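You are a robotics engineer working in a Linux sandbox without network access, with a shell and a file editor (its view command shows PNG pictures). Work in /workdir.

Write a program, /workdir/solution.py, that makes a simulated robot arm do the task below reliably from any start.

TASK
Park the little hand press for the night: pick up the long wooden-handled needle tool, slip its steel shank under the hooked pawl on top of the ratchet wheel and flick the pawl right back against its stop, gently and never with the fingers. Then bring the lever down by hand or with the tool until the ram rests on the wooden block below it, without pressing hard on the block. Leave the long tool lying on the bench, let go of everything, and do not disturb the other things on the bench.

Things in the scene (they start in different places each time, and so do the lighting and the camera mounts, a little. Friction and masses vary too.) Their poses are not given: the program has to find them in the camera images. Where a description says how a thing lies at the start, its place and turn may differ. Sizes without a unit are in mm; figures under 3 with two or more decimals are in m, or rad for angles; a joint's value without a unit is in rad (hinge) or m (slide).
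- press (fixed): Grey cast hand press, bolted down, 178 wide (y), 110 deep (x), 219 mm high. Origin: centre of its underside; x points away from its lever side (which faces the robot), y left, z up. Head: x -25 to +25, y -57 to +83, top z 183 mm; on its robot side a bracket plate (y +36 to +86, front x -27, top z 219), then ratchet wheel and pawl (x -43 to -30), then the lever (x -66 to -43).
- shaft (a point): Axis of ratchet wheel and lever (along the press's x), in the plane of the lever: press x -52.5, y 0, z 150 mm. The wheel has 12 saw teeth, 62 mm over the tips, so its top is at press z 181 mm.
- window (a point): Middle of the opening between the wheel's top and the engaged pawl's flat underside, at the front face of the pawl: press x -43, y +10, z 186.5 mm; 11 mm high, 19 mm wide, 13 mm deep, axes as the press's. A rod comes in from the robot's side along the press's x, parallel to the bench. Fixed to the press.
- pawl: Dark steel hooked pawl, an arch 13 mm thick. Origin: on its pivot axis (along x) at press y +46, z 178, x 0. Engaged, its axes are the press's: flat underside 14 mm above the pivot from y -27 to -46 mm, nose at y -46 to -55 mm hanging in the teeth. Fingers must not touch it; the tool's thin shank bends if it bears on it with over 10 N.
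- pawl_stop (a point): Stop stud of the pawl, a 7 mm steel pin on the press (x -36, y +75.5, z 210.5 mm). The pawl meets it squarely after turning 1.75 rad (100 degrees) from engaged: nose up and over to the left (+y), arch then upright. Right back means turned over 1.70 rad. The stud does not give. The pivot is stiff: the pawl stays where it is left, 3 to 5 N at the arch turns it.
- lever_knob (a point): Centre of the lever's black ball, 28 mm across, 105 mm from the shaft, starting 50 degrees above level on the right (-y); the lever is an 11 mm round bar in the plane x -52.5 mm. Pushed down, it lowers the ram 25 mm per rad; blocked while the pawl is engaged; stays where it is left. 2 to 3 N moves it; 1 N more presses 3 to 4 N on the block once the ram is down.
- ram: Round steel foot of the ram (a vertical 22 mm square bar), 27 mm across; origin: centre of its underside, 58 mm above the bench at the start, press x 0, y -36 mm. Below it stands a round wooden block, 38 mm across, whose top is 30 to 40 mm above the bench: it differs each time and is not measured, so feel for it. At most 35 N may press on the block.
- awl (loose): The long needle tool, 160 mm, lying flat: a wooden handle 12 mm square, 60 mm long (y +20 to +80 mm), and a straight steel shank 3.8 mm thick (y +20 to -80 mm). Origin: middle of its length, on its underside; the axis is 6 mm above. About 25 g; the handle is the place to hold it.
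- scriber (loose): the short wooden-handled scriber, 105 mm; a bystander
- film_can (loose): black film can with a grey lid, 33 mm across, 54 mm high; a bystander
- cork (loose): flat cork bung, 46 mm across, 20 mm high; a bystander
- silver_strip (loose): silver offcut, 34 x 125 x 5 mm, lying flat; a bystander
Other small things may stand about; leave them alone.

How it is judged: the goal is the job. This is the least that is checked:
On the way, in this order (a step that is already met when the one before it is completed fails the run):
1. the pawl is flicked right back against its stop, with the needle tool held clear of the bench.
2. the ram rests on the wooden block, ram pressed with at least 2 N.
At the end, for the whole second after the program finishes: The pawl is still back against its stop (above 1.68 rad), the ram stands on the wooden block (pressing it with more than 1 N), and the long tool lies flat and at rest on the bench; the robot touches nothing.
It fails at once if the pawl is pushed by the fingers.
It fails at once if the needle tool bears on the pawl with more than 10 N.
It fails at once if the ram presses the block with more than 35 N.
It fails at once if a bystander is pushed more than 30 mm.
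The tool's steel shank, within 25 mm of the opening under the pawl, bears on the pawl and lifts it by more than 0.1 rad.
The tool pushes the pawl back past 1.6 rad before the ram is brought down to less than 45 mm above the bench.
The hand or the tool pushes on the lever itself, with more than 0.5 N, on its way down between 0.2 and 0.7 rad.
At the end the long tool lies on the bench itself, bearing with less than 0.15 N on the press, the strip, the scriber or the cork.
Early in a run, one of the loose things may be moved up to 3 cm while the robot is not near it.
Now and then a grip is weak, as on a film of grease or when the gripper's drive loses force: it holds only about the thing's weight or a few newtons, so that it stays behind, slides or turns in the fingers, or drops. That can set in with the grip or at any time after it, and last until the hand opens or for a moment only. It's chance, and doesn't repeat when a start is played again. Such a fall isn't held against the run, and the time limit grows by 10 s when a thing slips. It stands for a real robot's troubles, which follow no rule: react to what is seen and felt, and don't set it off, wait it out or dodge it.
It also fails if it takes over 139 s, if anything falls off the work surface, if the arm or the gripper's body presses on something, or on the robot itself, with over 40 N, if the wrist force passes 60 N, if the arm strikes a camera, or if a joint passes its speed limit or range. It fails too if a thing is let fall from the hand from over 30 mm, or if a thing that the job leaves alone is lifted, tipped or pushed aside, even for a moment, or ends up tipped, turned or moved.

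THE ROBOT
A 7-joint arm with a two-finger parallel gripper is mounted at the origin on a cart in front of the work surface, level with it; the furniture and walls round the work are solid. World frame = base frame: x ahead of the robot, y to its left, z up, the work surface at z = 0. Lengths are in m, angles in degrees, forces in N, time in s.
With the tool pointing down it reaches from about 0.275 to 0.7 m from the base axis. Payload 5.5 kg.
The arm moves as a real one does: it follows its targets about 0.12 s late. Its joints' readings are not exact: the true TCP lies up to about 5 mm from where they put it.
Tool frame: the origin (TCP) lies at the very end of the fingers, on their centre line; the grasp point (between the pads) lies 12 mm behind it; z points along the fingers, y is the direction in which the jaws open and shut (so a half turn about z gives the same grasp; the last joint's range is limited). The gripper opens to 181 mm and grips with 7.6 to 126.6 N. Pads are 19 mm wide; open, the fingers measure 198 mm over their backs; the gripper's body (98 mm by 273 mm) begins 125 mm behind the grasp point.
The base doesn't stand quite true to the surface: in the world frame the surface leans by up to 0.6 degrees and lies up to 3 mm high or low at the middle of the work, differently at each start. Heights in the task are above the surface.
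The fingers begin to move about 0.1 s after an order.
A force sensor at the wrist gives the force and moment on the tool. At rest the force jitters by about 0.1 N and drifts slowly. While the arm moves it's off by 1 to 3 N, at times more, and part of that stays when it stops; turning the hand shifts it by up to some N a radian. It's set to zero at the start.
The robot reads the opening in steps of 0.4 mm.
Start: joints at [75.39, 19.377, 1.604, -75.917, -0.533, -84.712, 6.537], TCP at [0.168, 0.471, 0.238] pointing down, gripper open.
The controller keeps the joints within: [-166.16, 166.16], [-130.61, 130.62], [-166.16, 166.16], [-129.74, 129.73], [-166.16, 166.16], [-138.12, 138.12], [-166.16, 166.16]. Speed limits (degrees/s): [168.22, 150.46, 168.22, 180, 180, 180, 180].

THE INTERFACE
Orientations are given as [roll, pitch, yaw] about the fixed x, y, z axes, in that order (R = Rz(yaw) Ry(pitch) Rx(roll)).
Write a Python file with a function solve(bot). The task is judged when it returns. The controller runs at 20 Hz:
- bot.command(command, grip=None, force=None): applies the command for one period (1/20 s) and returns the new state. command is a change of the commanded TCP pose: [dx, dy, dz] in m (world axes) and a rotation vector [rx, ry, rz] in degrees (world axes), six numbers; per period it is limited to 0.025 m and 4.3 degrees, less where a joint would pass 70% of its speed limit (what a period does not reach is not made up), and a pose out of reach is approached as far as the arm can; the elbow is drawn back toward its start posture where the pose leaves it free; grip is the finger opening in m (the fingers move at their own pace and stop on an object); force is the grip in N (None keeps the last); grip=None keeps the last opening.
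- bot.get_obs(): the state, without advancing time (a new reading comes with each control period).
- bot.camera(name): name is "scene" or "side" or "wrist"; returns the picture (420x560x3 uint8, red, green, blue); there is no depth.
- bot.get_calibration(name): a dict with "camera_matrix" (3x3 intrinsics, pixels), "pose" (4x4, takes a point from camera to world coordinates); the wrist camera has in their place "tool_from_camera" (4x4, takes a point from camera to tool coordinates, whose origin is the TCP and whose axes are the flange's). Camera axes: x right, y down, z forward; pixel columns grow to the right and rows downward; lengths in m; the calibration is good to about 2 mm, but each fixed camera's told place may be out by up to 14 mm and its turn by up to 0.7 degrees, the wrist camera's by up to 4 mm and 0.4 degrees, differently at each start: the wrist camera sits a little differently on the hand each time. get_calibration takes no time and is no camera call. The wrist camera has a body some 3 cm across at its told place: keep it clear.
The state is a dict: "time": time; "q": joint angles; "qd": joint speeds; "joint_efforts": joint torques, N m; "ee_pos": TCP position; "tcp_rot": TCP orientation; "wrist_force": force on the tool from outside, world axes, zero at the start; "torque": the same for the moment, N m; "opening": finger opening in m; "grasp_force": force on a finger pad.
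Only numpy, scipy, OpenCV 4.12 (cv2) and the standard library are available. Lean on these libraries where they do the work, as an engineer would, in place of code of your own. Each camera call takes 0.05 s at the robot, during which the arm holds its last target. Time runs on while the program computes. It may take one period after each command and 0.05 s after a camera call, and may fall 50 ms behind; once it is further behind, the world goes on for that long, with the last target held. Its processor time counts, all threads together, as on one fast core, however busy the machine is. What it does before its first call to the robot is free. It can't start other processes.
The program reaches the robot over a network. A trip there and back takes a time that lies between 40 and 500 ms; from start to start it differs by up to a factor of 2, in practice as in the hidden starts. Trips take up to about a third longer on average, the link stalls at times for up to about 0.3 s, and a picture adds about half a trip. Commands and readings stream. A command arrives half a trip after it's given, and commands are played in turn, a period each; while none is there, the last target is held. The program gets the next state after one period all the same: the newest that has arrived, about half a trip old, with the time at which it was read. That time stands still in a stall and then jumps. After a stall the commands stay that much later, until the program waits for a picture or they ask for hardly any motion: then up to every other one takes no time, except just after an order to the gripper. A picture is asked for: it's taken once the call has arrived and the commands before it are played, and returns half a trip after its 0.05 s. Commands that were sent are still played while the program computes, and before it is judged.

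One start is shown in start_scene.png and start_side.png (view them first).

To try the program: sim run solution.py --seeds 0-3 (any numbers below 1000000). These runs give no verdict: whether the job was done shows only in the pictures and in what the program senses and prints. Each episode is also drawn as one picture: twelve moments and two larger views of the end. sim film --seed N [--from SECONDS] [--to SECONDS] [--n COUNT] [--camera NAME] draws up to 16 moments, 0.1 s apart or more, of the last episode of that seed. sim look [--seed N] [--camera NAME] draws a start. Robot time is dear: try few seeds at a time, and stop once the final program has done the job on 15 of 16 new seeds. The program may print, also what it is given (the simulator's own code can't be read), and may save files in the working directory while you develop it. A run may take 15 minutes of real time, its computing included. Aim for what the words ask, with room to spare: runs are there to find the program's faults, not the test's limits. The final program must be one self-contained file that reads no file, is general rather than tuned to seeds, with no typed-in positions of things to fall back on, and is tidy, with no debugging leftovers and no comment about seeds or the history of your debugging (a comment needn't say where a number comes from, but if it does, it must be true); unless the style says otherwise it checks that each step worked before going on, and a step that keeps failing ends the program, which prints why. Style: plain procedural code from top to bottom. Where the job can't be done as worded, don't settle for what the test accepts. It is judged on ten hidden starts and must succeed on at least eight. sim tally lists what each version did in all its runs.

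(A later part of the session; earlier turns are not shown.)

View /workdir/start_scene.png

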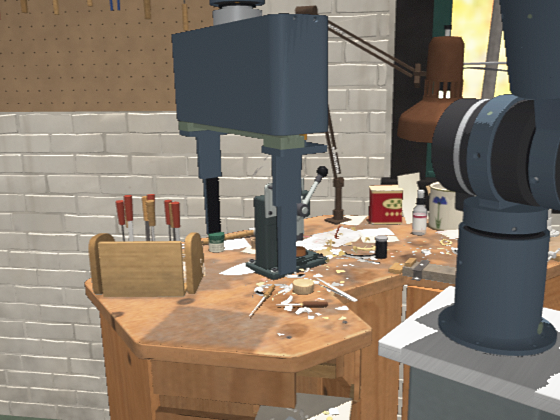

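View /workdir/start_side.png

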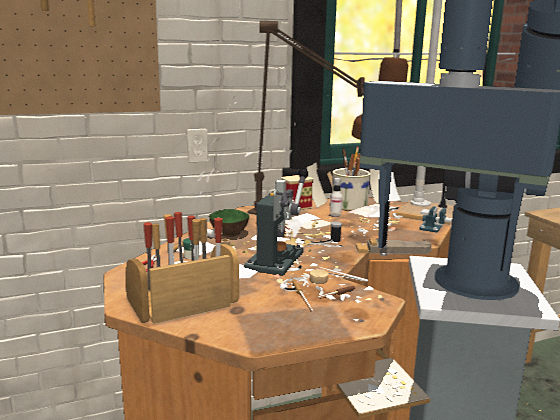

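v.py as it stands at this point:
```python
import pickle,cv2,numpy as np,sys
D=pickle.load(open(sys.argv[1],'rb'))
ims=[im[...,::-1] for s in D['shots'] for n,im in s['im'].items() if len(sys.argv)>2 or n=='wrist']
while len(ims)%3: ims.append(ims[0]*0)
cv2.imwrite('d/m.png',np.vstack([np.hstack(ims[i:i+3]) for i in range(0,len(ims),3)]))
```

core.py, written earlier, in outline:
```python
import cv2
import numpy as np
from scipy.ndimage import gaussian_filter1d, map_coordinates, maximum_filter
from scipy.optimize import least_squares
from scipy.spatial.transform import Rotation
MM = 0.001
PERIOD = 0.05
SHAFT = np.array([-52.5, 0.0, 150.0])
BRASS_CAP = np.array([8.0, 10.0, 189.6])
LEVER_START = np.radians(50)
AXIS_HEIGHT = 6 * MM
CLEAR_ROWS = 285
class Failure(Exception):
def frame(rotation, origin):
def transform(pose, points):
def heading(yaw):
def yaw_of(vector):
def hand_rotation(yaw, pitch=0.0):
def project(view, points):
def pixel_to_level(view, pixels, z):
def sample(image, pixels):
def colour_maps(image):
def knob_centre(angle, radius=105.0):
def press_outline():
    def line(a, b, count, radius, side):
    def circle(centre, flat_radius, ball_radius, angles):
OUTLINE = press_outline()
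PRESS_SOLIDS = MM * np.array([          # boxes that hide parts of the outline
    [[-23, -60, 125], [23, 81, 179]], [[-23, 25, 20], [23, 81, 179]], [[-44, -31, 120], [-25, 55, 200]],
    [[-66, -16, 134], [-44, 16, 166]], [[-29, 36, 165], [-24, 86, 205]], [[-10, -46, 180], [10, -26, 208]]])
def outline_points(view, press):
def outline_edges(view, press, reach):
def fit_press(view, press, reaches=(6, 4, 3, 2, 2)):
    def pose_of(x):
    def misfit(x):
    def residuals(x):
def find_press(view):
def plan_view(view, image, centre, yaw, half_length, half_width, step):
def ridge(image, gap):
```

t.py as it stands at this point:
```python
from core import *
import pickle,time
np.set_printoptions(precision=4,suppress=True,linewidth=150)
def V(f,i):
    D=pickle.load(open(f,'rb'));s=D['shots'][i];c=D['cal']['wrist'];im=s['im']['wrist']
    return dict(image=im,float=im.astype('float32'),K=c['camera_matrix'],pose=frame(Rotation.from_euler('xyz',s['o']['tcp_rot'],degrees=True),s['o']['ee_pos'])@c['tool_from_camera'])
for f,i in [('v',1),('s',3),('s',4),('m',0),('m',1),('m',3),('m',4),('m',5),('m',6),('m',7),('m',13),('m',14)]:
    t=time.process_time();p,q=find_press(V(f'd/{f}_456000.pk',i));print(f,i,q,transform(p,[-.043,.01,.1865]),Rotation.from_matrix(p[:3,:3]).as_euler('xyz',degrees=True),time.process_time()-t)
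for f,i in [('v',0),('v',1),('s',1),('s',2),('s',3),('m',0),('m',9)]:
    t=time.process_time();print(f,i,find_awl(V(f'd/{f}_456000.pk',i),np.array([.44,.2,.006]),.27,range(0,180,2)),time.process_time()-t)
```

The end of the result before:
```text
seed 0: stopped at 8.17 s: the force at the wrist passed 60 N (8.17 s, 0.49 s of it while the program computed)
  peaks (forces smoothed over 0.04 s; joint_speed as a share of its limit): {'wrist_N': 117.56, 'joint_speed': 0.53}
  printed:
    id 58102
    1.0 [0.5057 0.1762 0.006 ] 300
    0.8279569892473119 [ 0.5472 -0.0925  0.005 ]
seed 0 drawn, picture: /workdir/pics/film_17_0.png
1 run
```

```bash
cd /workdir; ls d; sim film --seed 0 --from 6.5 --to 8.2 --n 6 --camera side; python3 -c "
import pickle
L=pickle.load(open('d/r_58102.pk','rb'))['log']
for o in L[-45::3]:print(o['time'],o['cp'].round(3),o['ee_pos'].round(3),o['tcp_rot'].round(0),o['wrist_force'].round(1))"
```

View /workdir/pics/film_17_0.png

```text
ba.pk
m.png
m2.png
m_456000.pk
r_58102.pk
s_456000.pk
v.txt
v_456000.pk
z.pk
picture: /workdir/pics/part_0_0.png
5.7667 [0.491 0.016 0.329] [0.49 0.01 0.33] [180.   0.  -0.] [ 6.1 -6.3 -0.2]
5.9167 [0.493 0.037 0.325] [0.49 0.01 0.33] [180.   0.  -0.] [ 6.1 -5.9 -0. ]
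6.05 [0.495 0.067 0.32 ] [0.49 0.01 0.33] [180.   0.  -0.] [ 5.9 -6.1  0.1]
6.225 [0.498 0.098 0.314] [0.491 0.013 0.33 ] [-180.   -0.   -2.] [ 5.3 -8.3  0.3]
6.3667 [0.501 0.129 0.308] [0.492 0.027 0.329] [-180.   -0.   -8.] [ 5.3 -8.8 -0. ]
6.525 [0.504 0.158 0.303] [0.494 0.058 0.324] [-180.   -0.  -19.] [  4.8 -10.1   0.3]
6.675 [0.505 0.174 0.3  ] [0.495 0.089 0.316] [180.   0. -30.] [  5.7 -10.2   0.2]
6.775 [0.506 0.176 0.3  ] [0.497 0.109 0.312] [180.  -0. -37.] [  4.7 -11.1  -0.3]
6.9833 [0.505 0.177 0.296] [0.501 0.15  0.305] [180.  -0. -52.] [  4.4 -11.    0.3]
7.1167 [0.504 0.179 0.274] [0.503 0.165 0.301] [180.  -0. -58.] [  3.3 -11.    0.3]
7.25 [0.501 0.184 0.234] [0.503 0.171 0.3  ] [180.  -0. -60.] [  3.  -12.7  -0.7]
7.375 [0.498 0.19  0.19 ] [0.505 0.177 0.299] [180.   0. -60.] [  2.9 -12.8  -0.2]
7.5667 [0.495 0.196 0.146] [0.508 0.179 0.281] [-180.   -0.  -60.] [  3.8 -13.4   0.6]
7.7167 [0.492 0.201 0.106] [0.506 0.184 0.246] [-180.    0.  -60.] [  3.1 -12.2  -0.6]
7.875 [0.49  0.203 0.084] [0.503 0.191 0.204] [-179.   -0.  -60.] [  3.4 -11.7   1.3]
```

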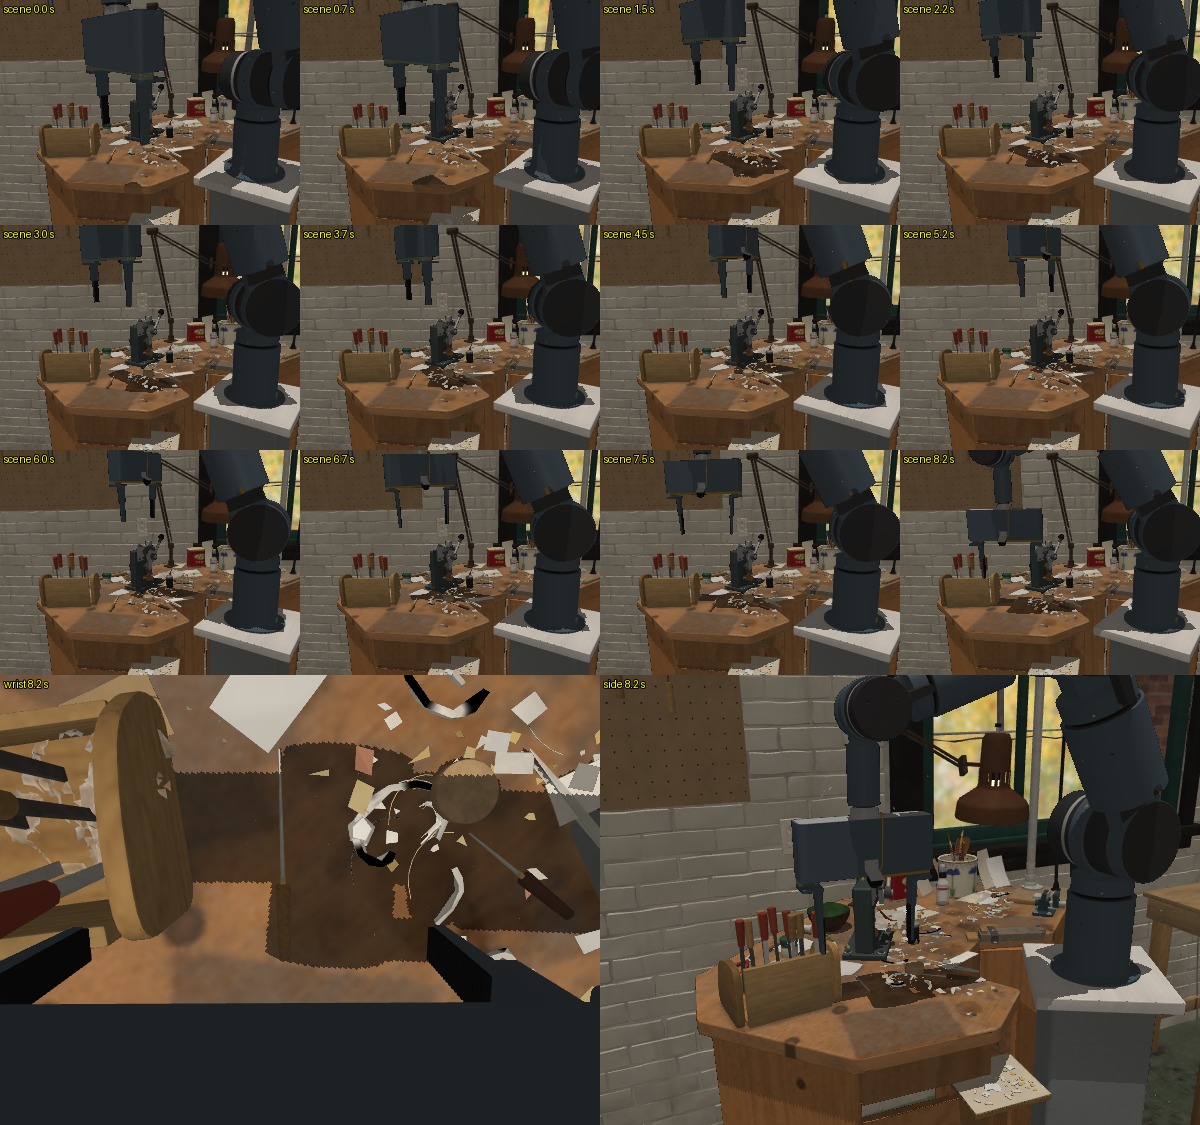

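```bash
cd /workdir; cat >> motion.py <<'E'


def calibrate_mount(arm, views):
    """Correct the wrist camera's told place, sideways and in depth, from where it sees the open fingertips."""
    brightest = np.max([view["float"].mean(2) for view in views], 0)
    told = {"K": arm["K"], "pose": arm["mount"]}
    half = arm["state"]["opening"] / 2 + 0.35 * MM
    tips = np.array([np.linspace([-3 * MM, s * half, 0], [4 * MM, s * half, 0], 8) for s in (-1, 1)])
    offsets = np.arange(-16, 16, 0.1)
    seen = []
    for side, pixels in zip((-1, 1), project(told, tips)):
        profile = sample(brightest, pixels[:, None] + offsets[:, None] * [1, 0]).mean(0)
        falling = -side * gaussian_filter1d(np.log(profile + 60), 8, order=1)
        seen.append(pixels[:, 0].mean() + offsets[falling.argmax()])

    def misfit(shift):
        return project(told, tips - [0, *shift])[..., 0].mean(1) - seen

    shift = least_squares(misfit, [0, 0]).x
    if np.abs(shift).max() < 8 * MM:
        arm["mount"][1:3, 3] += shift
    for view in views:
        view["pose"] = view["hand"] @ arm["mount"]
    print('mount',shift)
E
cat > e1.py <<'E'

def solve(bot):
    arm=connect(bot)
    move(arm,[.43,.23,.32],80);v0=look(arm)
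    move(arm,[.49,0.01,.33],0);v=look(arm);calibrate_mount(arm,[v0,v]);press,q=find_press(v);print(q,press[:3,3])
    sc,mid,yaw=find_awl(v0,np.array([.44,.23,.006]),.24,range(0,180,2));print(sc,mid,yaw)
    az=yaw_of(mid)+5.5;yaw=az-((az-yaw+180)%360-180)
    move(arm,np.r_[(mid-.048*heading(yaw))[:2],.3],yaw,grip=.04);move(arm,np.r_[arm['position'][:2],.09]);v=look(arm)
    sc,mid,y2=find_awl(v,mid,.125,np.arange(yaw-20,yaw+20,.5));print(sc,mid,y2)
    g=mid-.032*heading(y2)
    move(arm,np.r_[g[:2],.08],y2,grip=.04);look(arm);move(arm,np.r_[g[:2],.008],speed=.1);look(arm)
    f0=arm['state']['wrist_force'].copy()
    for i in range(40):
        move(arm,arm['position']-[0,0,.0006]);hold(arm,.5);df=arm['state']['wrist_force']-f0;print(arm['position'][2].round(4),arm['state']['ee_pos'][2].round(4),df)
        if df[2]>6:break
    move(arm,arm['position']+[0,0,.003]);hold(arm,1.5,grip=0,force=80);look(arm);print(arm['state'])
    move(arm,np.r_[g[:2],.26]);look(arm)
    py=yaw_of(press[:3,0]);move(arm,transform(press,[-.12,.01,.26]),py);move(arm,transform(press,[-.095,.01,.225]));v=look(arm);press,q=fit_press(v,press);print(q,press[:3,3])
    move(arm,transform(press,[-.165,.01,.225]));move(arm,transform(press,[-.165,.01,.184]));look(arm)
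    move(arm,transform(press,[-.145,.01,.184]),speed=.01);look(arm)
    f0=arm['state']['wrist_force'].copy()
    def P(a):
        a=np.radians(a);return transform(press,[-.145,.046-.037*np.cos(a)+.0121*np.sin(a),.178-.0025+.037*np.sin(a)+.0121*np.cos(a)])
    for a in list(np.arange(-4,10,1.))+[30,50,70,88]+list(np.arange(90,112,1.)):
        if 10<a<89:
            for b in np.linspace(prev,a,30):command(arm,P(b))
        else: move(arm,P(a))
        prev=a
        hold(arm,.55);df=press[:3,:3].T@(arm['state']['wrist_force']-f0);print(a,df,(arm['state']['ee_pos']-arm['position'])*1000,arm['state']['opening'],round(arm['state']['grasp_force'],1))
        if np.linalg.norm(df)>7.5:break
    look(arm);move(arm,P(a-8));look(arm);move(arm,arm['position']-.03*press[:3,0]);move(arm,transform(press,[-.17,.04,.24]));move(arm,transform(press,[-.1,.04,.24]));look(arm)
E
cat core.py motion.py e1.py wrap.py > p1.py; sim run p1.py --seeds 9
cat > v.py <<'E'
import pickle,cv2,numpy as np,sys
D=pickle.load(open(f'd/r_{sys.argv[1]}.pk','rb'))
ims=[cv2.putText(np.ascontiguousarray(im[:305,:,::-1]),f"{i} {D['log'][min(k,len(D['log'])-1)]['time']:.1f}",(3,15),0,.5,(255,255,0)) for i,(k,n,im) in enumerate(D['pics'])]
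if len(sys.argv)>2: ims=[ims[int(i)] for i in sys.argv[2:]]
while len(ims)%3: ims.append(ims[0]*0)
cv2.imwrite('d/m.png',np.vstack([np.hstack(ims[i:i+3]) for i in range(0,len(ims),3)]))
E
```

```text
seed 9: ran (84.56 s, 0.5 s of it while the program computed)
  peaks (forces smoothed over 0.04 s; joint_speed as a share of its limit): {'wrist_N': 23.43, 'joint_speed': 0.34}
  printed:
    id 12386
    mount [-0.002   0.0019]
    0.798941798941799 [ 0.5764 -0.0333  0.0002]
    1.0 [0.4274 0.1759 0.006 ] 350
    1.0 [0.4396 0.185  0.006 ] -11.99999999999999
    0.0074 0.0083 [-0.0927 -0.0098 -0.0113]
    0.0068 0.007 [ 0.0481 -0.2279 -0.4848]
    0.0062 0.0066 [-0.0564 -0.1583 -0.1933]
    0.0056 0.006 [-0.111  -0.1397 -0.1536]
    0.005 0.0055 [-0.0939 -0.2102 -0.2025]
    0.0044 0.0053 [-0.1373 -0.1763  0.2111]
    0.0038 0.0042 [-0.3232 -0.1695 -0.2398]
    0.0032 0.0039 [ 0.2647 -0.3155  0.0642]
    0.0026 0.0032 [-0.0246 -0.0811 -0.3286]
    0.002 0.0027 [-0.0234  0.0053 -0.295 ]
    0.0014 0.0017 [-0.1292  0.0719 -0.3351]
    0.0008 0.0014 [-0.1091  0.0928 -0.3426]
    0.0002 0.0005 [-0.1391 -0.113  -0.2092]
    -0.0004 0.0001 [-0.0386 -0.1647 -0.0899]
    -0.001 -0.0003 [-0.1802 -0.013  -0.416 ]
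    -0.0016 -0.0012 [-0.1428 -0.1535 -0.1824]
    -0.0022 -0.0013 [-0.1463 -0.1434 -0.1456]
    -0.0028 -0.0019 [-2.5177  2.9419 22.8249]
    {'time': 30.1083, 'q': array([  36.225 ,   29.2765,   -5.8493, -105.4843,    3.9994,  -45.5192,   40.3161]), 'qd': array([ 0.0586, -0.0935,  0.0649, -0.1198,  0.0167,  0.0074, -0.0152]), 'joint_efforts': array([ -5.9244, -62.2562,  -6.8403,   4.6698,   3.7065,  -2.7152,  -0.6625]), 'ee_pos': array([ 0.4079,  0.1915, -0.0019]), 'tcp_rot': array([179.9404,   0.0573, -12.0062]), 'wrist_force': array([-4.0995, -6.3155, 20.8894]), 'torque': array([-1.1772,  0.1999,  0.0663]), 'grasp_force': 81.12997255913797, 'opening': 0.01136}
    0.813953488372093 [ 0.575  -0.0336 -0.0002]
    -4.0 [-0.3522 -0.0671 -0.5224] [-0.1678  0.2114 -0.0284] 0.01136 79.9
    -3.0 [-0.4218 -0.0068 -2.0432] [-0.0123  0.3159  0.1058] 0.01136 79.9
    -2.0 [ 0.4855  0.0247 -2.3993] [0.0208 0.2507 0.2756] 0.01136 79.9
    -1.0 [-0.2806  0.0476 -2.3097] [0.3372 0.0979 0.6698] 0.01136 79.9
    0.0 [ 0.4937 -0.1331 -1.8704] [-0.1503  0.2606 -0.0211] 0.01136 79.9
    1.0 [ 0.3254  0.034  -2.1589] [ 0.2805 -0.0591  0.3961] 0.01136 79.9
    2.0 [ 0.3561 -0.3207 -2.0055] [-0.221   0.0677  0.0888] 0.01136 79.9
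    3.0 [-0.7067 -0.1537 -1.9727] [0.037  0.128  0.4942] 0.01136 79.9
    4.0 [ 0.069  -0.8992 -1.5686] [-0.1757  0.1899  0.0214] 0.01136 79.9
    5.0 [-0.68   -0.2626 -2.1974] [ 0.2626 -0.2304  0.6998] 0.01136 79.9
    6.0 [ 0.0694 -0.5719 -1.7386] [-0.1344 -0.1221  0.1502] 0.01136 79.9
    7.0 [-0.7065 -0.6046 -1.669 ] [0.4148 0.417  0.6802] 0.01136 79.9
    8.0 [ 0.1769 -0.5385 -1.907 ] [-0.0176  0.2621  0.0847] 0.01136 79.9
    9.0 [-0.1288 -0.2516 -2.7616] [0.3199 0.3738 0.6307] 0.01136 79.9
    30 [-0.0917 -1.2904 -2.0022] [0.1877 0.264  0.4513] 0.01136 79.9
    50 [-0.4231 -2.1646 -0.9277] [0.2225 0.1834 0.4186] 0.01136 80.0
    70 [-0.5768 -2.4924 -0.2412] [ 0.5215 -0.2142  0.6195] 0.01136 80.0
    88 [-0.5506 -2.5522  0.7637] [-0.0167  0.0654  0.4772] 0.01136 80.0
    90.0 [-0.2985 -2.4111  0.4956] [0.5847 0.0151 0.9526] 0.01136 80.0
    91.0 [-0.5695 -2.3905  1.0085] [-0.048 -0.312  0.808] 0.01136 80.0
    92.0 [-0.5182 -2.7469  0.802 ] [-0.076   0.1908  0.2683] 0.01136 80.0
    93.0 [-0.5275 -2.842   1.1326] [0.0232 0.2962 0.1711] 0.01136 80.0
    94.0 [-0.6287 -2.7106  0.6575] [0.2449 0.4744 0.4147] 0.01136 80.0
    95.0 [-0.2913 -2.5874  0.8347] [0.5675 0.281  0.7333] 0.01136 80.0
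    96.0 [ 0.1367 -1.7561  0.9758] [0.7981 0.2026 0.6589] 0.01136 79.9
    97.0 [-0.3078 -2.4102  0.9747] [-0.0037  0.1016  0.3145] 0.01136 80.0
    98.0 [ 0.2092 -2.0777  1.1424] [0.4894 0.1087 0.6133] 0.01136 79.9
    99.0 [-0.3846 -2.7533  1.1937] [ 0.2465 -0.0066  0.5402] 0.01136 80.0
    100.0 [ 0.1443 -2.5083  1.1185] [0.0966 0.492  0.3931] 0.01136 80.0
    101.0 [-0.0261 -1.8502  1.2533] [-0.0419  0.1925  0.376 ] 0.01136 79.9
    102.0 [-0.0684 -2.5457  1.265 ] [0.0588 0.2021 0.2325] 0.01136 80.0
    103.0 [-1.0319 -2.7726  1.1   ] [0.0871 0.3192 0.5656] 0.01136 80.0
    104.0 [-0.8349 -3.7412  1.4853] [-0.0389  0.3006  0.3603] 0.01136 80.1
    105.0 [-0.8695 -5.134   1.7659] [0.5182 0.4584 0.7258] 0.01136 80.3
    106.0 [ 0.4099 -5.4146  2.8781] [0.2584 0.0784 0.28  ] 0.01136 80.4
    107.0 [ 0.4392 -6.6723  2.8003] [0.2984 0.0594 0.3849] 0.01136 80.6
    108.0 [ 0.3987 -8.0212  3.0997] [0.4071 0.0367 0.5166] 0.01136 80.9
seed 9 drawn, picture: /workdir/pics/film_18_9.png
1 run
```

```bash
cd /workdir; python3 v.py 12386; python3 -c "
import pickle,numpy as np
L=pickle.load(open('d/r_12386.pk','rb'))['log']
for o in L:
  if 25.5<o['time']<31.5 or 49<o['time']<56:print(round(o['time'],2),(o['cp']*1000).round(1),(o['ee_pos']*1000).round(1),o['wrist_force'].round(1),o['torque'].round(2),o['opening'],round(o['grasp_force']))" | awk 'NR%2'
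```

View /workdir/d/m.png

```text
25.52 [408.3 191.7  -1.6] [408.6 191.8  -0.8] [-3.4 -2.5 -0.1] [ 0.01 -0.03  0.09] 0.040115 0
25.65 [408.3 191.7  -1.6] [408.5 191.7  -1.2] [-3.4 -2.4 -0.2] [-0.   -0.03  0.08] 0.040115 0
25.74 [408.3 191.7  -1.7] [408.5 191.7  -1.3] [-3.4 -2.5 -0.2] [ 0.01 -0.03  0.09] 0.040115 0
25.88 [408.3 191.7  -2.1] [408.3 192.   -1.4] [-3.6 -2.6 -0.1] [ 0.01 -0.03  0.09] 0.040115 0
25.97 [408.3 191.7  -2.2] [408.3 191.9  -1.3] [-3.5 -2.5 -0.2] [ 0.01 -0.03  0.08] 0.040115 0
26.07 [408.3 191.7  -2.2] [408.3 191.9  -1.4] [-3.6 -2.6 -0.2] [ 0.01 -0.03  0.09] 0.040115 0
26.07 [408.3 191.7  -2.2] [408.3 191.9  -1.4] [-3.6 -2.6 -0.2] [ 0.01 -0.03  0.09] 0.040115 0
26.25 [408.3 191.7  -2.2] [408.4 192.   -1.4] [-3.5 -2.4 -0.3] [-0.   -0.04  0.09] 0.040115 0
26.33 [408.3 191.7  -2.2] [408.8 192.2  -1.4] [-3.3 -2.5 -0.1] [ 0.01 -0.04  0.08] 0.040115 0
26.45 [408.3 191.7  -2.2] [408.9 192.2  -1.3] [-3.4 -2.4 -0.1] [-0.01 -0.03  0.08] 0.040115 0
26.57 [408.3 191.7  -2.3] [408.8 192.2  -1.5] [-3.5 -2.6 -0.2] [ 0.01 -0.03  0.08] 0.040115 0
26.67 [408.3 191.7  -2.7] [408.7 192.1  -1.7] [-3.  -1.9  1.6] [ 0.15 -0.19  0.09] 0.040115 1
26.77 [408.3 191.7  -2.8] [408.7 192.1  -1.8] [-2.8 -1.3  4.1] [ 0.21 -0.23  0.1 ] 0.040115 2
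26.87 [408.3 191.7  -2.8] [408.7 192.1  -1.7] [-2.7 -1.4  4. ] [ 0.21 -0.24  0.11] 0.040115 2
26.91 [408.3 191.7  -2.8] [408.7 192.1  -1.7] [-2.7 -1.4  4.1] [ 0.2  -0.23  0.08] 0.040115 2
27.04 [408.3 191.7  -2.8] [408.7 192.1  -1.7] [-2.7 -1.3  4. ] [ 0.2  -0.24  0.09] 0.040115 2
27.17 [408.3 191.7  -2.8] [408.7 192.1  -1.9] [-5.3  0.7 22.5] [0.42 0.63 0.05] 0.040115 11
27.24 [408.3 191.7  -2.8] [408.7 192.1  -1.9] [-5.8  0.6 22.9] [0.39 0.76 0.05] 0.040115 11
27.38 [408.3 191.7  -2.2] [408.7 192.1  -1.9] [-6.1  0.6 23.1] [0.34 0.83 0.05] 0.040115 12
27.47 [ 4.083e+02  1.917e+02 -4.000e-01] [408.7 192.1  -1.9] [-5.9  0.5 23.1] [0.34 0.84 0.05] 0.040115 12
27.57 [4.083e+02 1.917e+02 2.000e-01] [408.7 192.1  -1.8] [-6.   0.5 23. ] [0.35 0.83 0.06] 0.040115 12
27.68 [4.083e+02 1.917e+02 2.000e-01] [408.7 192.1  -1.9] [-6.1  0.5 23. ] [0.33 0.82 0.05] 0.040115 12
27.77 [4.083e+02 1.917e+02 2.000e-01] [408.7 192.1  -1.9] [-5.9  0.6 23. ] [0.34 0.83 0.04] 0.040115 12
27.87 [4.083e+02 1.917e+02 2.000e-01] [408.7 192.1  -1.9] [-6.   0.6 22.9] [0.35 0.83 0.05] 0.040115 12
27.97 [4.083e+02 1.917e+02 2.000e-01] [408.7 192.1  -1.9] [-6.1  0.6 23.1] [0.34 0.82 0.05] 0.040115 12
28.06 [4.083e+02 1.917e+02 2.000e-01] [408.6 191.8  -1.9] [ -3.2 -11.5  21.3] [-2.95 -0.24  0.16] 0.03905 11
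28.16 [4.083e+02 1.917e+02 2.000e-01] [407.9 191.5  -1.9] [-4.8 -8.2 21.9] [-1.7   0.43  0.07] 0.02343 11
28.27 [4.083e+02 1.917e+02 2.000e-01] [407.9 191.5  -1.9] [-4.2 -6.3 20.9] [-1.18  0.2   0.06] 0.01136 81
28.36 [4.083e+02 1.917e+02 2.000e-01] [407.9 191.5  -1.9] [-4.1 -6.1 20.9] [-1.19  0.2   0.07] 0.01136 81
28.47 [4.083e+02 1.917e+02 2.000e-01] [407.9 191.5  -1.9] [-4.1 -6.3 20.9] [-1.17  0.2   0.07] 0.01136 81
28.56 [4.083e+02 1.917e+02 2.000e-01] [407.9 191.5  -1.9] [-4.1 -6.3 21. ] [-1.18  0.21  0.07] 0.01136 81
28.68 [4.083e+02 1.917e+02 2.000e-01] [407.9 191.5  -1.9] [-4.  -6.3 20.9] [-1.17  0.2   0.07] 0.01136 81
28.74 [4.083e+02 1.917e+02 2.000e-01] [407.9 191.5  -1.9] [-4.1 -6.3 21. ] [-1.18  0.19  0.06] 0.01136 81
28.88 [4.083e+02 1.917e+02 2.000e-01] [407.9 191.5  -1.8] [-4.1 -6.4 20.9] [-1.18  0.2   0.05] 0.01136 81
28.96 [4.083e+02 1.917e+02 2.000e-01] [407.9 191.5  -1.9] [-4.1 -6.2 21. ] [-1.18  0.2   0.06] 0.01136 81
29.06 [4.083e+02 1.917e+02 2.000e-01] [407.9 191.5  -1.9] [-4.1 -6.2 20.9] [-1.18  0.21  0.06] 0.01136 81
29.18 [4.083e+02 1.917e+02 2.000e-01] [407.9 191.5  -1.9] [-4.1 -6.4 20.9] [-1.18  0.21  0.05] 0.01136 81
29.27 [4.083e+02 1.917e+02 2.000e-01] [407.9 191.5  -1.9] [-4.  -6.3 20.9] [-1.18  0.2   0.07] 0.01136 81
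29.38 [4.083e+02 1.917e+02 2.000e-01] [407.9 191.5  -1.9] [-4.  -6.3 21. ] [-1.18  0.2   0.06] 0.01136 81
29.46 [4.083e+02 1.917e+02 2.000e-01] [407.9 191.5  -1.9] [-4.1 -6.3 20.9] [-1.18  0.2   0.06] 0.01136 81
30.16 [4.083e+02 1.917e+02 4.000e-01] [407.9 191.5  -1.9] [-4.2 -6.3 20.9] [-1.17  0.2   0.06] 0.01136 81
30.27 [408.3 191.7   3.9] [407.9 191.5  -1.9] [-4.1 -6.5 21.1] [-1.18  0.19  0.06] 0.01136 81
30.37 [408.3 191.7  15.7] [407.9 191.5  -1.9] [-4.1 -6.3 20.9] [-1.17  0.2   0.06] 0.01136 81
30.49 [408.3 191.7  37.5] [407.9 191.5  -1.9] [-4.1 -6.3 20.8] [-1.19  0.19  0.06] 0.01136 81
30.59 [408.3 191.7  65.2] [407.9 191.5  -1.9] [-4.1 -6.3 20.9] [-1.17  0.19  0.07] 0.01136 81
30.68 [408.3 191.7  94. ] [407.1 191.2  -1.7] [-3.1 -1.3 -1.6] [ 0.14 -0.07  0.09] 0.01136 80
30.78 [408.3 191.7 122.9] [401.5 188.6   1.6] [-4.1 -2.7 -2.2] [-0.06  0.02  0.07] 0.01136 80
30.85 [408.3 191.7 151.8] [399.8 188.7   9.6] [-3.7 -3.2 -1.5] [-0.04 -0.01  0.09] 0.01136 80
30.98 [408.3 191.7 180.6] [401.2 190.3  37.2] [-3.6 -2.2 -1. ] [ 0.02 -0.07  0.09] 0.01136 80
31.05 [408.3 191.7 209.3] [402.3 190.8  58.2] [-2.4 -1.3 -1.4] [ 0.   -0.07  0.09] 0.01136 80
31.19 [408.3 191.7 234.7] [403.8 191.4  99.9] [-4.4 -1.1  0.1] [ 0.01 -0.06  0.07] 0.01136 80
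31.3 [408.3 191.7 251.7] [404.2 190.9 131.4] [-3.6 -2.6 -0.2] [ 0.   -0.05  0.08] 0.01136 80
31.38 [408.3 191.7 258.8] [404.4 190.5 153.2] [-4.2 -2.6  0.6] [-0.05 -0.    0.07] 0.01136 80
31.49 [408.3 191.7 260. ] [405.6 191.9 178.9] [-3.3 -1.9 -0.8] [ 0.05 -0.1   0.08] 0.01136 80
49.07 [429.6 -36.7 189.9] [429.5 -36.6 189.9] [-2.4 -3.2 -3.2] [-0.26  0.27 -0.03] 0.01136 80
49.23 [429.6 -36.7 190. ] [429.4 -36.4 189.9] [-2.6 -3.  -3.4] [-0.24  0.25 -0.02] 0.01136 80
49.33 [429.6 -36.5 190.4] [429.8 -36.4 190.2] [-3.2 -2.4 -3.4] [-0.14  0.46  0.02] 0.01136 80
49.42 [429.6 -36.5 190.5] [429.9 -36.4 190.3] [-3.1 -2.7 -3.8] [-0.14  0.42  0.03] 0.01136 80
49.49 [429.6 -36.5 190.5] [429.9 -36.4 190.3] [-3.1 -2.6 -3.8] [-0.13  0.39  0.03] 0.01136 80
49.57 [429.6 -36.5 190.5] [429.9 -36.4 190.3] [-3.2 -2.6 -3.7] [-0.13  0.42  0.04] 0.01136 80
49.73 [429.6 -36.5 190.5] [429.9 -36.7 190.6] [-2.4 -2.2 -3.9] [-0.07  0.18  0.04] 0.01136 80
49.83 [429.6 -36.5 190.5] [429.6 -36.7 190.8] [-2.1 -2.7 -3.7] [-0.11  0.18  0.02] 0.01136 80
49.89 [429.6 -36.5 190.5] [429.7 -36.7 191.1] [-3.4 -2.5 -3.7] [-0.13  0.48  0.03] 0.01136 80
49.98 [429.6 -36.5 190.5] [430.  -36.7 191.3] [-3.3 -2.7 -3.7] [-0.14  0.44  0.03] 0.01136 80
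50.13 [429.6 -36.4 190.8] [430.  -36.7 191.3] [-3.2 -2.7 -3.7] [-0.14  0.38  0.04] 0.01136 80
50.24 [429.6 -36.2 191.1] [430.  -36.7 191.3] [-3.2 -2.7 -3.8] [-0.14  0.39  0.04] 0.01136 80
50.35 [429.6 -36.2 191.1] [430.  -36.7 191.3] [-3.1 -2.7 -3.7] [-0.13  0.36  0.03] 0.01136 80
50.44 [429.6 -36.2 191.1] [430.  -36.7 191.3] [-3.1 -2.8 -3.6] [-0.14  0.39  0.03] 0.01136 80
50.54 [429.6 -36.2 191.1] [430.  -36.7 191.3] [-3.2 -2.7 -3.7] [-0.13  0.38  0.03] 0.01136 80
50.62 [429.6 -36.2 191.1] [429.8 -36.7 191.3] [-2.3 -3.1 -3.7] [-0.16  0.17  0.02] 0.01136 80
50.71 [429.6 -36.2 191.1] [429.5 -36.5 191.3] [-2.4 -2.9 -3.3] [-0.24  0.17 -0.01] 0.01136 80
50.8 [429.6 -36.2 191.1] [429.4 -36.3 191.3] [-2.4 -2.9 -3.3] [-0.24  0.18 -0.02] 0.01136 80
50.87 [429.6 -36.2 191.3] [429.4 -36.3 191.3] [-2.4 -3.  -3.4] [-0.25  0.18 -0.03] 0.01136 80
51.03 [429.6 -36.  191.6] [429.4 -36.3 191.3] [-2.3 -3.  -3.3] [-0.22  0.16 -0.01] 0.01136 80
51.12 [429.6 -35.9 191.8] [429.4 -36.3 191.3] [-3.2 -2.9 -3.7] [-0.25  0.4  -0.01] 0.01136 80
51.24 [429.6 -35.9 191.8] [429.8 -36.2 191.6] [-3.1 -2.7 -3.8] [-0.17  0.42  0.02] 0.01136 80
51.33 [429.6 -35.9 191.8] [429.8 -36.2 191.6] [-3.4 -3.2 -3.7] [-0.23  0.45  0.01] 0.01136 80
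51.44 [429.6 -35.9 191.8] [429.8 -35.8 191.6] [-2.1 -2.8 -3.4] [-0.19  0.14 -0.01] 0.01136 80
51.52 [429.6 -35.9 191.8] [429.5 -35.7 191.7] [-2.1 -2.6 -3.8] [-0.15  0.17  0.01] 0.01136 80
51.62 [429.6 -35.9 191.8] [429.8 -35.7 192.3] [-3.5 -2.9 -3.5] [-0.19  0.47  0.02] 0.01136 80
51.73 [429.5 -35.9 191.8] [430.  -35.4 192.5] [-3.  -3.1 -3.4] [-0.25  0.38 -0.01] 0.01136 80
51.84 [429.5 -35.8 192.1] [430.  -35.4 192.4] [-3.3 -3.1 -3.5] [-0.26  0.41 -0.01] 0.01136 80
51.91 [429.5 -35.7 192.3] [430.  -35.4 192.4] [-3.2 -3.2 -3.5] [-0.28  0.41 -0.01] 0.01136 80
52.01 [429.5 -35.6 192.4] [430.  -35.4 192.4] [-3.2 -3.1 -3.4] [-0.27  0.4  -0.02] 0.01136 80
52.13 [429.5 -35.6 192.4] [430.  -35.4 192.4] [-3.2 -3.2 -3.5] [-0.27  0.42 -0.02] 0.01136 80
52.25 [429.5 -35.6 192.4] [430.  -35.4 192.4] [-3.2 -3.1 -3.4] [-0.25  0.4  -0.  ] 0.01136 80
52.32 [429.5 -35.6 192.4] [430.  -35.4 192.4] [-3.2 -3.1 -3.5] [-0.22  0.4   0.  ] 0.01136 80
52.42 [429.5 -35.6 192.4] [429.7 -35.4 192.4] [-2.3 -2.8 -3.4] [-0.19  0.14  0.  ] 0.01136 80
52.52 [429.5 -35.6 192.4] [429.5 -35.4 192.5] [-2.3 -2.9 -3.5] [-0.19  0.16  0.  ] 0.01136 80
52.63 [429.5 -35.6 192.5] [429.4 -35.4 192.4] [-2.2 -2.8 -3.4] [-0.17  0.14  0.01] 0.01136 80
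52.73 [429.5 -35.4 192.8] [429.4 -35.4 192.5] [-2.3 -2.7 -3.5] [-0.17  0.15  0.02] 0.01136 80
52.83 [429.5 -35.3 193. ] [429.4 -35.3 192.5] [-2.1 -2.9 -3.5] [-0.25  0.16 -0.02] 0.01136 80
52.9 [429.5 -35.3 193. ] [429.4 -35.2 192.4] [-2.5 -3.2 -3.7] [-0.3   0.19 -0.04] 0.01136 80
53.01 [429.5 -35.3 193. ] [429.8 -35.1 192.8] [-3.1 -3.  -4. ] [-0.21  0.44  0.01] 0.01136 80
53.13 [429.5 -35.3 193. ] [429.8 -35.  193.1] [-2.8 -2.6 -3.9] [-0.16  0.38  0.02] 0.01136 80
53.23 [429.5 -35.3 193. ] [429.8 -35.  193.5] [-2.9 -2.4 -4.2] [-0.08  0.37  0.05] 0.01136 80
53.33 [429.5 -35.3 193. ] [429.8 -35.  193.6] [-2.6 -2.6 -4.4] [-0.09  0.33  0.05] 0.01136 80
53.4 [429.5 -35.3 193. ] [429.8 -35.  193.6] [-2.5 -2.6 -4.3] [-0.09  0.31  0.04] 0.01136 80
53.52 [429.5 -34.9 193.8] [429.8 -35.  193.6] [-2.4 -2.5 -4.3] [-0.1   0.28  0.05] 0.01136 80
53.59 [429.4 -34.4 194.7] [429.8 -34.9 193.6] [-2.5 -2.6 -4.3] [-0.1   0.27  0.03] 0.01136 80
53.7 [429.4 -33.9 195.5] [429.8 -35.  193.6] [-2.4 -2.6 -4.4] [-0.1   0.26  0.05] 0.01136 80
53.83 [429.3 -33.4 196.4] [429.8 -35.  193.6] [-2.4 -2.6 -4.2] [-0.12  0.28  0.03] 0.01136 80
53.92 [429.3 -32.8 197.2] [429.5 -35.  193.6] [-2.4 -3.3 -3.8] [-0.22  0.17 -0.01] 0.01136 80
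54.03 [429.2 -32.3 198. ] [429.2 -34.9 194.1] [-2.9 -3.1 -4. ] [-0.16  0.46  0.02] 0.01136 80
54.11 [429.2 -31.7 198.8] [429.2 -34.6 194.7] [-3.2 -2.7 -3.8] [-0.17  0.47  0.03] 0.01136 80
54.24 [429.1 -31.1 199.6] [429.3 -34.  196.1] [-3.6 -3.1 -3.6] [-0.25  0.47  0.  ] 0.01136 80
54.33 [429.  -30.5 200.3] [429.4 -33.2 197. ] [-3.3 -2.9 -3.6] [-0.31  0.43 -0.04] 0.01136 80
54.42 [429.  -29.8 201.1] [429.4 -32.6 197.7] [-3.2 -3.1 -3.5] [-0.31  0.41 -0.04] 0.01136 80
54.52 [428.9 -29.1 201.8] [429.4 -32.1 198.5] [-2.7 -3.2 -3.6] [-0.3   0.37 -0.03] 0.01136 80
54.59 [428.9 -28.5 202.5] [429.4 -31.6 199. ] [-2.7 -2.9 -3.8] [-0.3   0.36 -0.02] 0.01136 80
54.73 [428.8 -27.8 203.2] [429.3 -30.7 200.1] [-2.5 -3.5 -3.9] [-0.27  0.34 -0.02] 0.01136 80
54.83 [428.7 -27.1 203.9] [429.2 -30.1 200.8] [-2.7 -3.3 -3.8] [-0.27  0.3  -0.03] 0.01136 80
54.89 [428.7 -26.7 204.2] [429.2 -29.7 201.3] [-2.6 -3.4 -3.9] [-0.29  0.3  -0.02] 0.01136 80
55.04 [428.7 -26.7 204.2] [429.1 -28.7 202.4] [-2.8 -3.5 -3.7] [-0.32  0.27 -0.05] 0.01136 80
55.12 [428.7 -26.7 204.2] [429.1 -28.2 203. ] [-2.4 -3.8 -3.9] [-0.34  0.26 -0.04] 0.01136 80
55.22 [428.7 -26.7 204.2] [429.  -27.5 203.7] [-2.4 -3.6 -3.8] [-0.36  0.25 -0.06] 0.01136 80
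55.33 [428.7 -26.7 204.2] [428.9 -26.7 204.4] [-2.4 -3.7 -3.7] [-0.37  0.31 -0.07] 0.01136 80
55.44 [428.7 -26.7 204.2] [428.9 -26.4 204.7] [-2.5 -3.7 -3.6] [-0.4   0.29 -0.07] 0.01136 80
55.54 [428.7 -26.3 204.5] [428.9 -26.4 204.7] [-2.4 -3.8 -3.6] [-0.39  0.27 -0.07] 0.01136 80
55.64 [428.6 -25.6 205.1] [428.9 -26.4 204.7] [-2.5 -3.7 -3.7] [-0.41  0.3  -0.08] 0.01136 80
55.73 [428.5 -24.9 205.7] [428.9 -26.4 204.7] [-2.4 -3.7 -3.6] [-0.42  0.31 -0.08] 0.01136 80
55.83 [428.5 -24.2 206.3] [428.9 -26.3 204.7] [-2.7 -3.9 -3.6] [-0.41  0.36 -0.08] 0.01136 80
55.94 [428.4 -23.4 206.8] [429.  -26.2 204.8] [-2.9 -4.2 -3.3] [-0.47  0.38 -0.1 ] 0.01136 80
```

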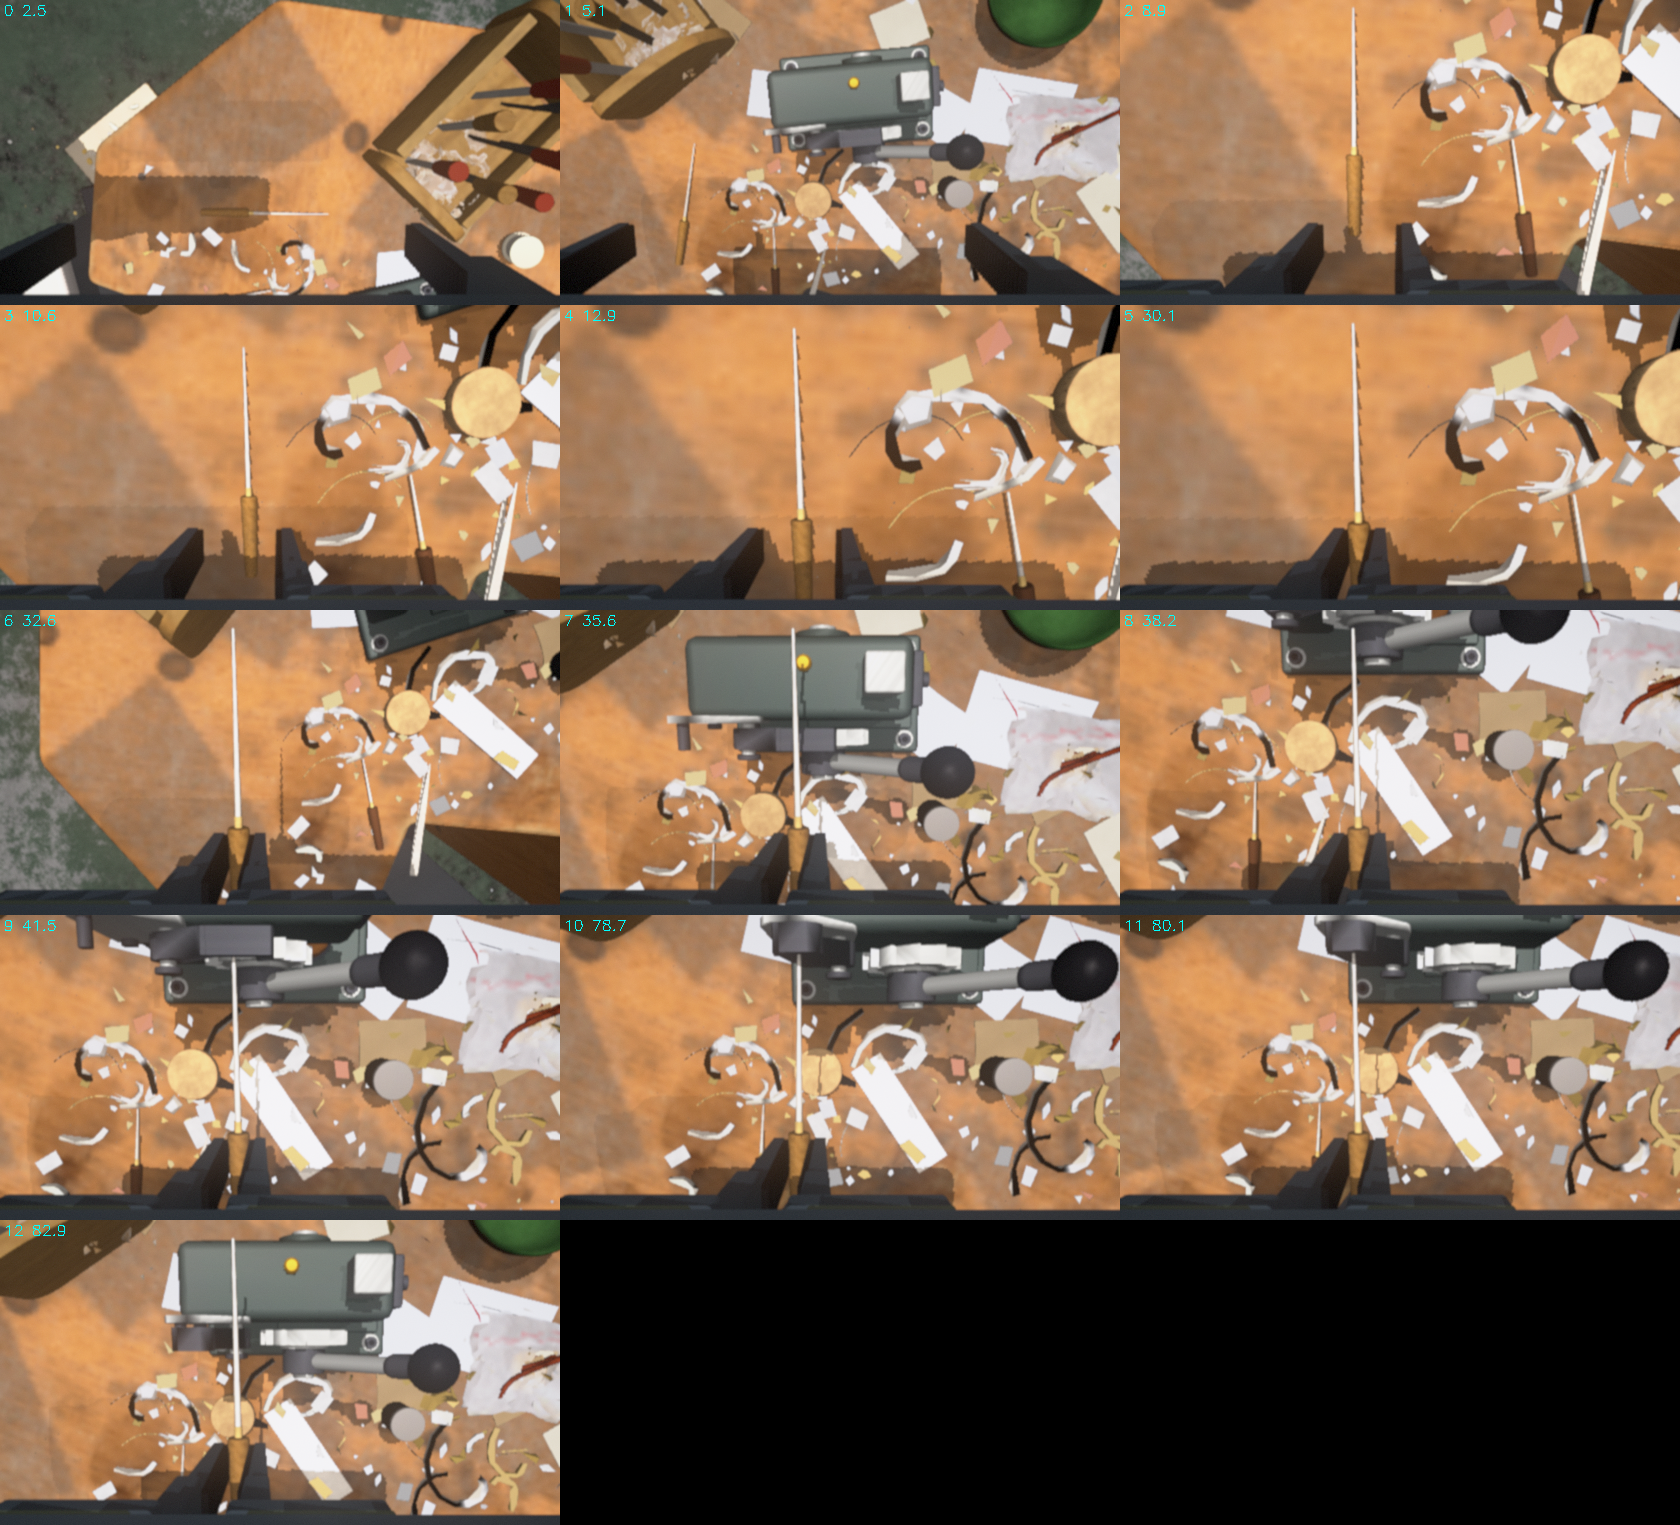

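```bash
cd /workdir; cat > off.py <<'E'
import pickle,numpy as np
from scipy.spatial.transform import Rotation
def views(id,shift=None):
    D=pickle.load(open(f'/workdir/d/r_{id}.pk','rb'));out=[];M=D['cal']['tool_from_camera'].copy()
    if shift is not None:M[1:3,3]+=shift
    for k,n,im in D['pics']:
        o=D['log'][min(k,len(D['log'])-1)];H=np.eye(4);H[:3,:3]=Rotation.from_euler('xyz',o['tcp_rot'],degrees=True).as_matrix();H[:3,3]=o['ee_pos']
        out.append(dict(image=im,float=im.astype('float32'),K=D['cal']['camera_matrix'],hand=H,pose=H@M,mount=M,o=o))
    return out
np.set_printoptions(precision=4,suppress=True,linewidth=170)
E
cat > t.py <<'E'
from core import *
from off import views
V=views(12386,[-.002,.0019]);rows=[]
for i in (0,2,3,4,5,6,7,8,12):
    v=V[i]
    if i<5: s,m,y=find_awl(v,np.array([.44,.185,.0043]),.125,np.arange(-20,0,.25));print(s,m,y)
    else: y=yaw_of(v['hand'][:3,0]);m=transform(v['hand'],[.032,0,-.006])
    g,ye=colour_maps(v['image']);f=lambda im:plan_view(v,im,m,y,.1,.012,.00022)
    G=lambda x,lo,hi:cv2.cvtColor(np.clip((x-lo)/(hi-lo)*255,0,255).astype('uint8'),cv2.COLOR_GRAY2BGR)
    rows.append(np.hstack([f(v['image'])[...,::-1],G(f(g),-1.6,.1)] if i>3 else [f(v['image'])[...,::-1],np.hstack([G(f(ye),-.15,.25)[:,:300],G(f(g),-1.6,.1)[:,300:]])]))
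cv2.imwrite('d/m.png',np.vstack(rows))
im=V[0]['float'];r=np.log((im[...,0]+8)/(im[...,1]+8))
for p in [(458,172),(430,162),(545,203),(530,117),(300,100)]:print(p,im[p[1],p[0]],r[p[1],p[0]])
im=V[2]['float'];r=np.log((im[...,0]+8)/(im[...,1]+8))
for p in [(404,230),(408,262),(383,22)]:print(p,im[p[1],p[0]],r[p[1],p[0]])
E
python3 t.py
```

View /workdir/d/m.png

```text
1.0 [0.4285 0.1761 0.0043] -11.5
1.0 [0.4379 0.1849 0.0043] -11.75
1.0 [0.4397 0.1861 0.0043] -12.25
0.9404746294021606 [0.4453 0.1836 0.0043] -10.0
(458, 172) [165.  73.  54.] 0.75884247
(430, 162) [135. 123. 112.] 0.0876473
(545, 203) [161.  66.  49.] 0.82583356
(530, 117) [183. 138.  82.] 0.26866683
(300, 100) [176. 130.  94.] 0.28768212
(404, 230) [128.  85.  57.] 0.38005543
(408, 262) [83. 56. 38.] 0.35197642
(383, 22) [222. 154. 125.] 0.35048297
```

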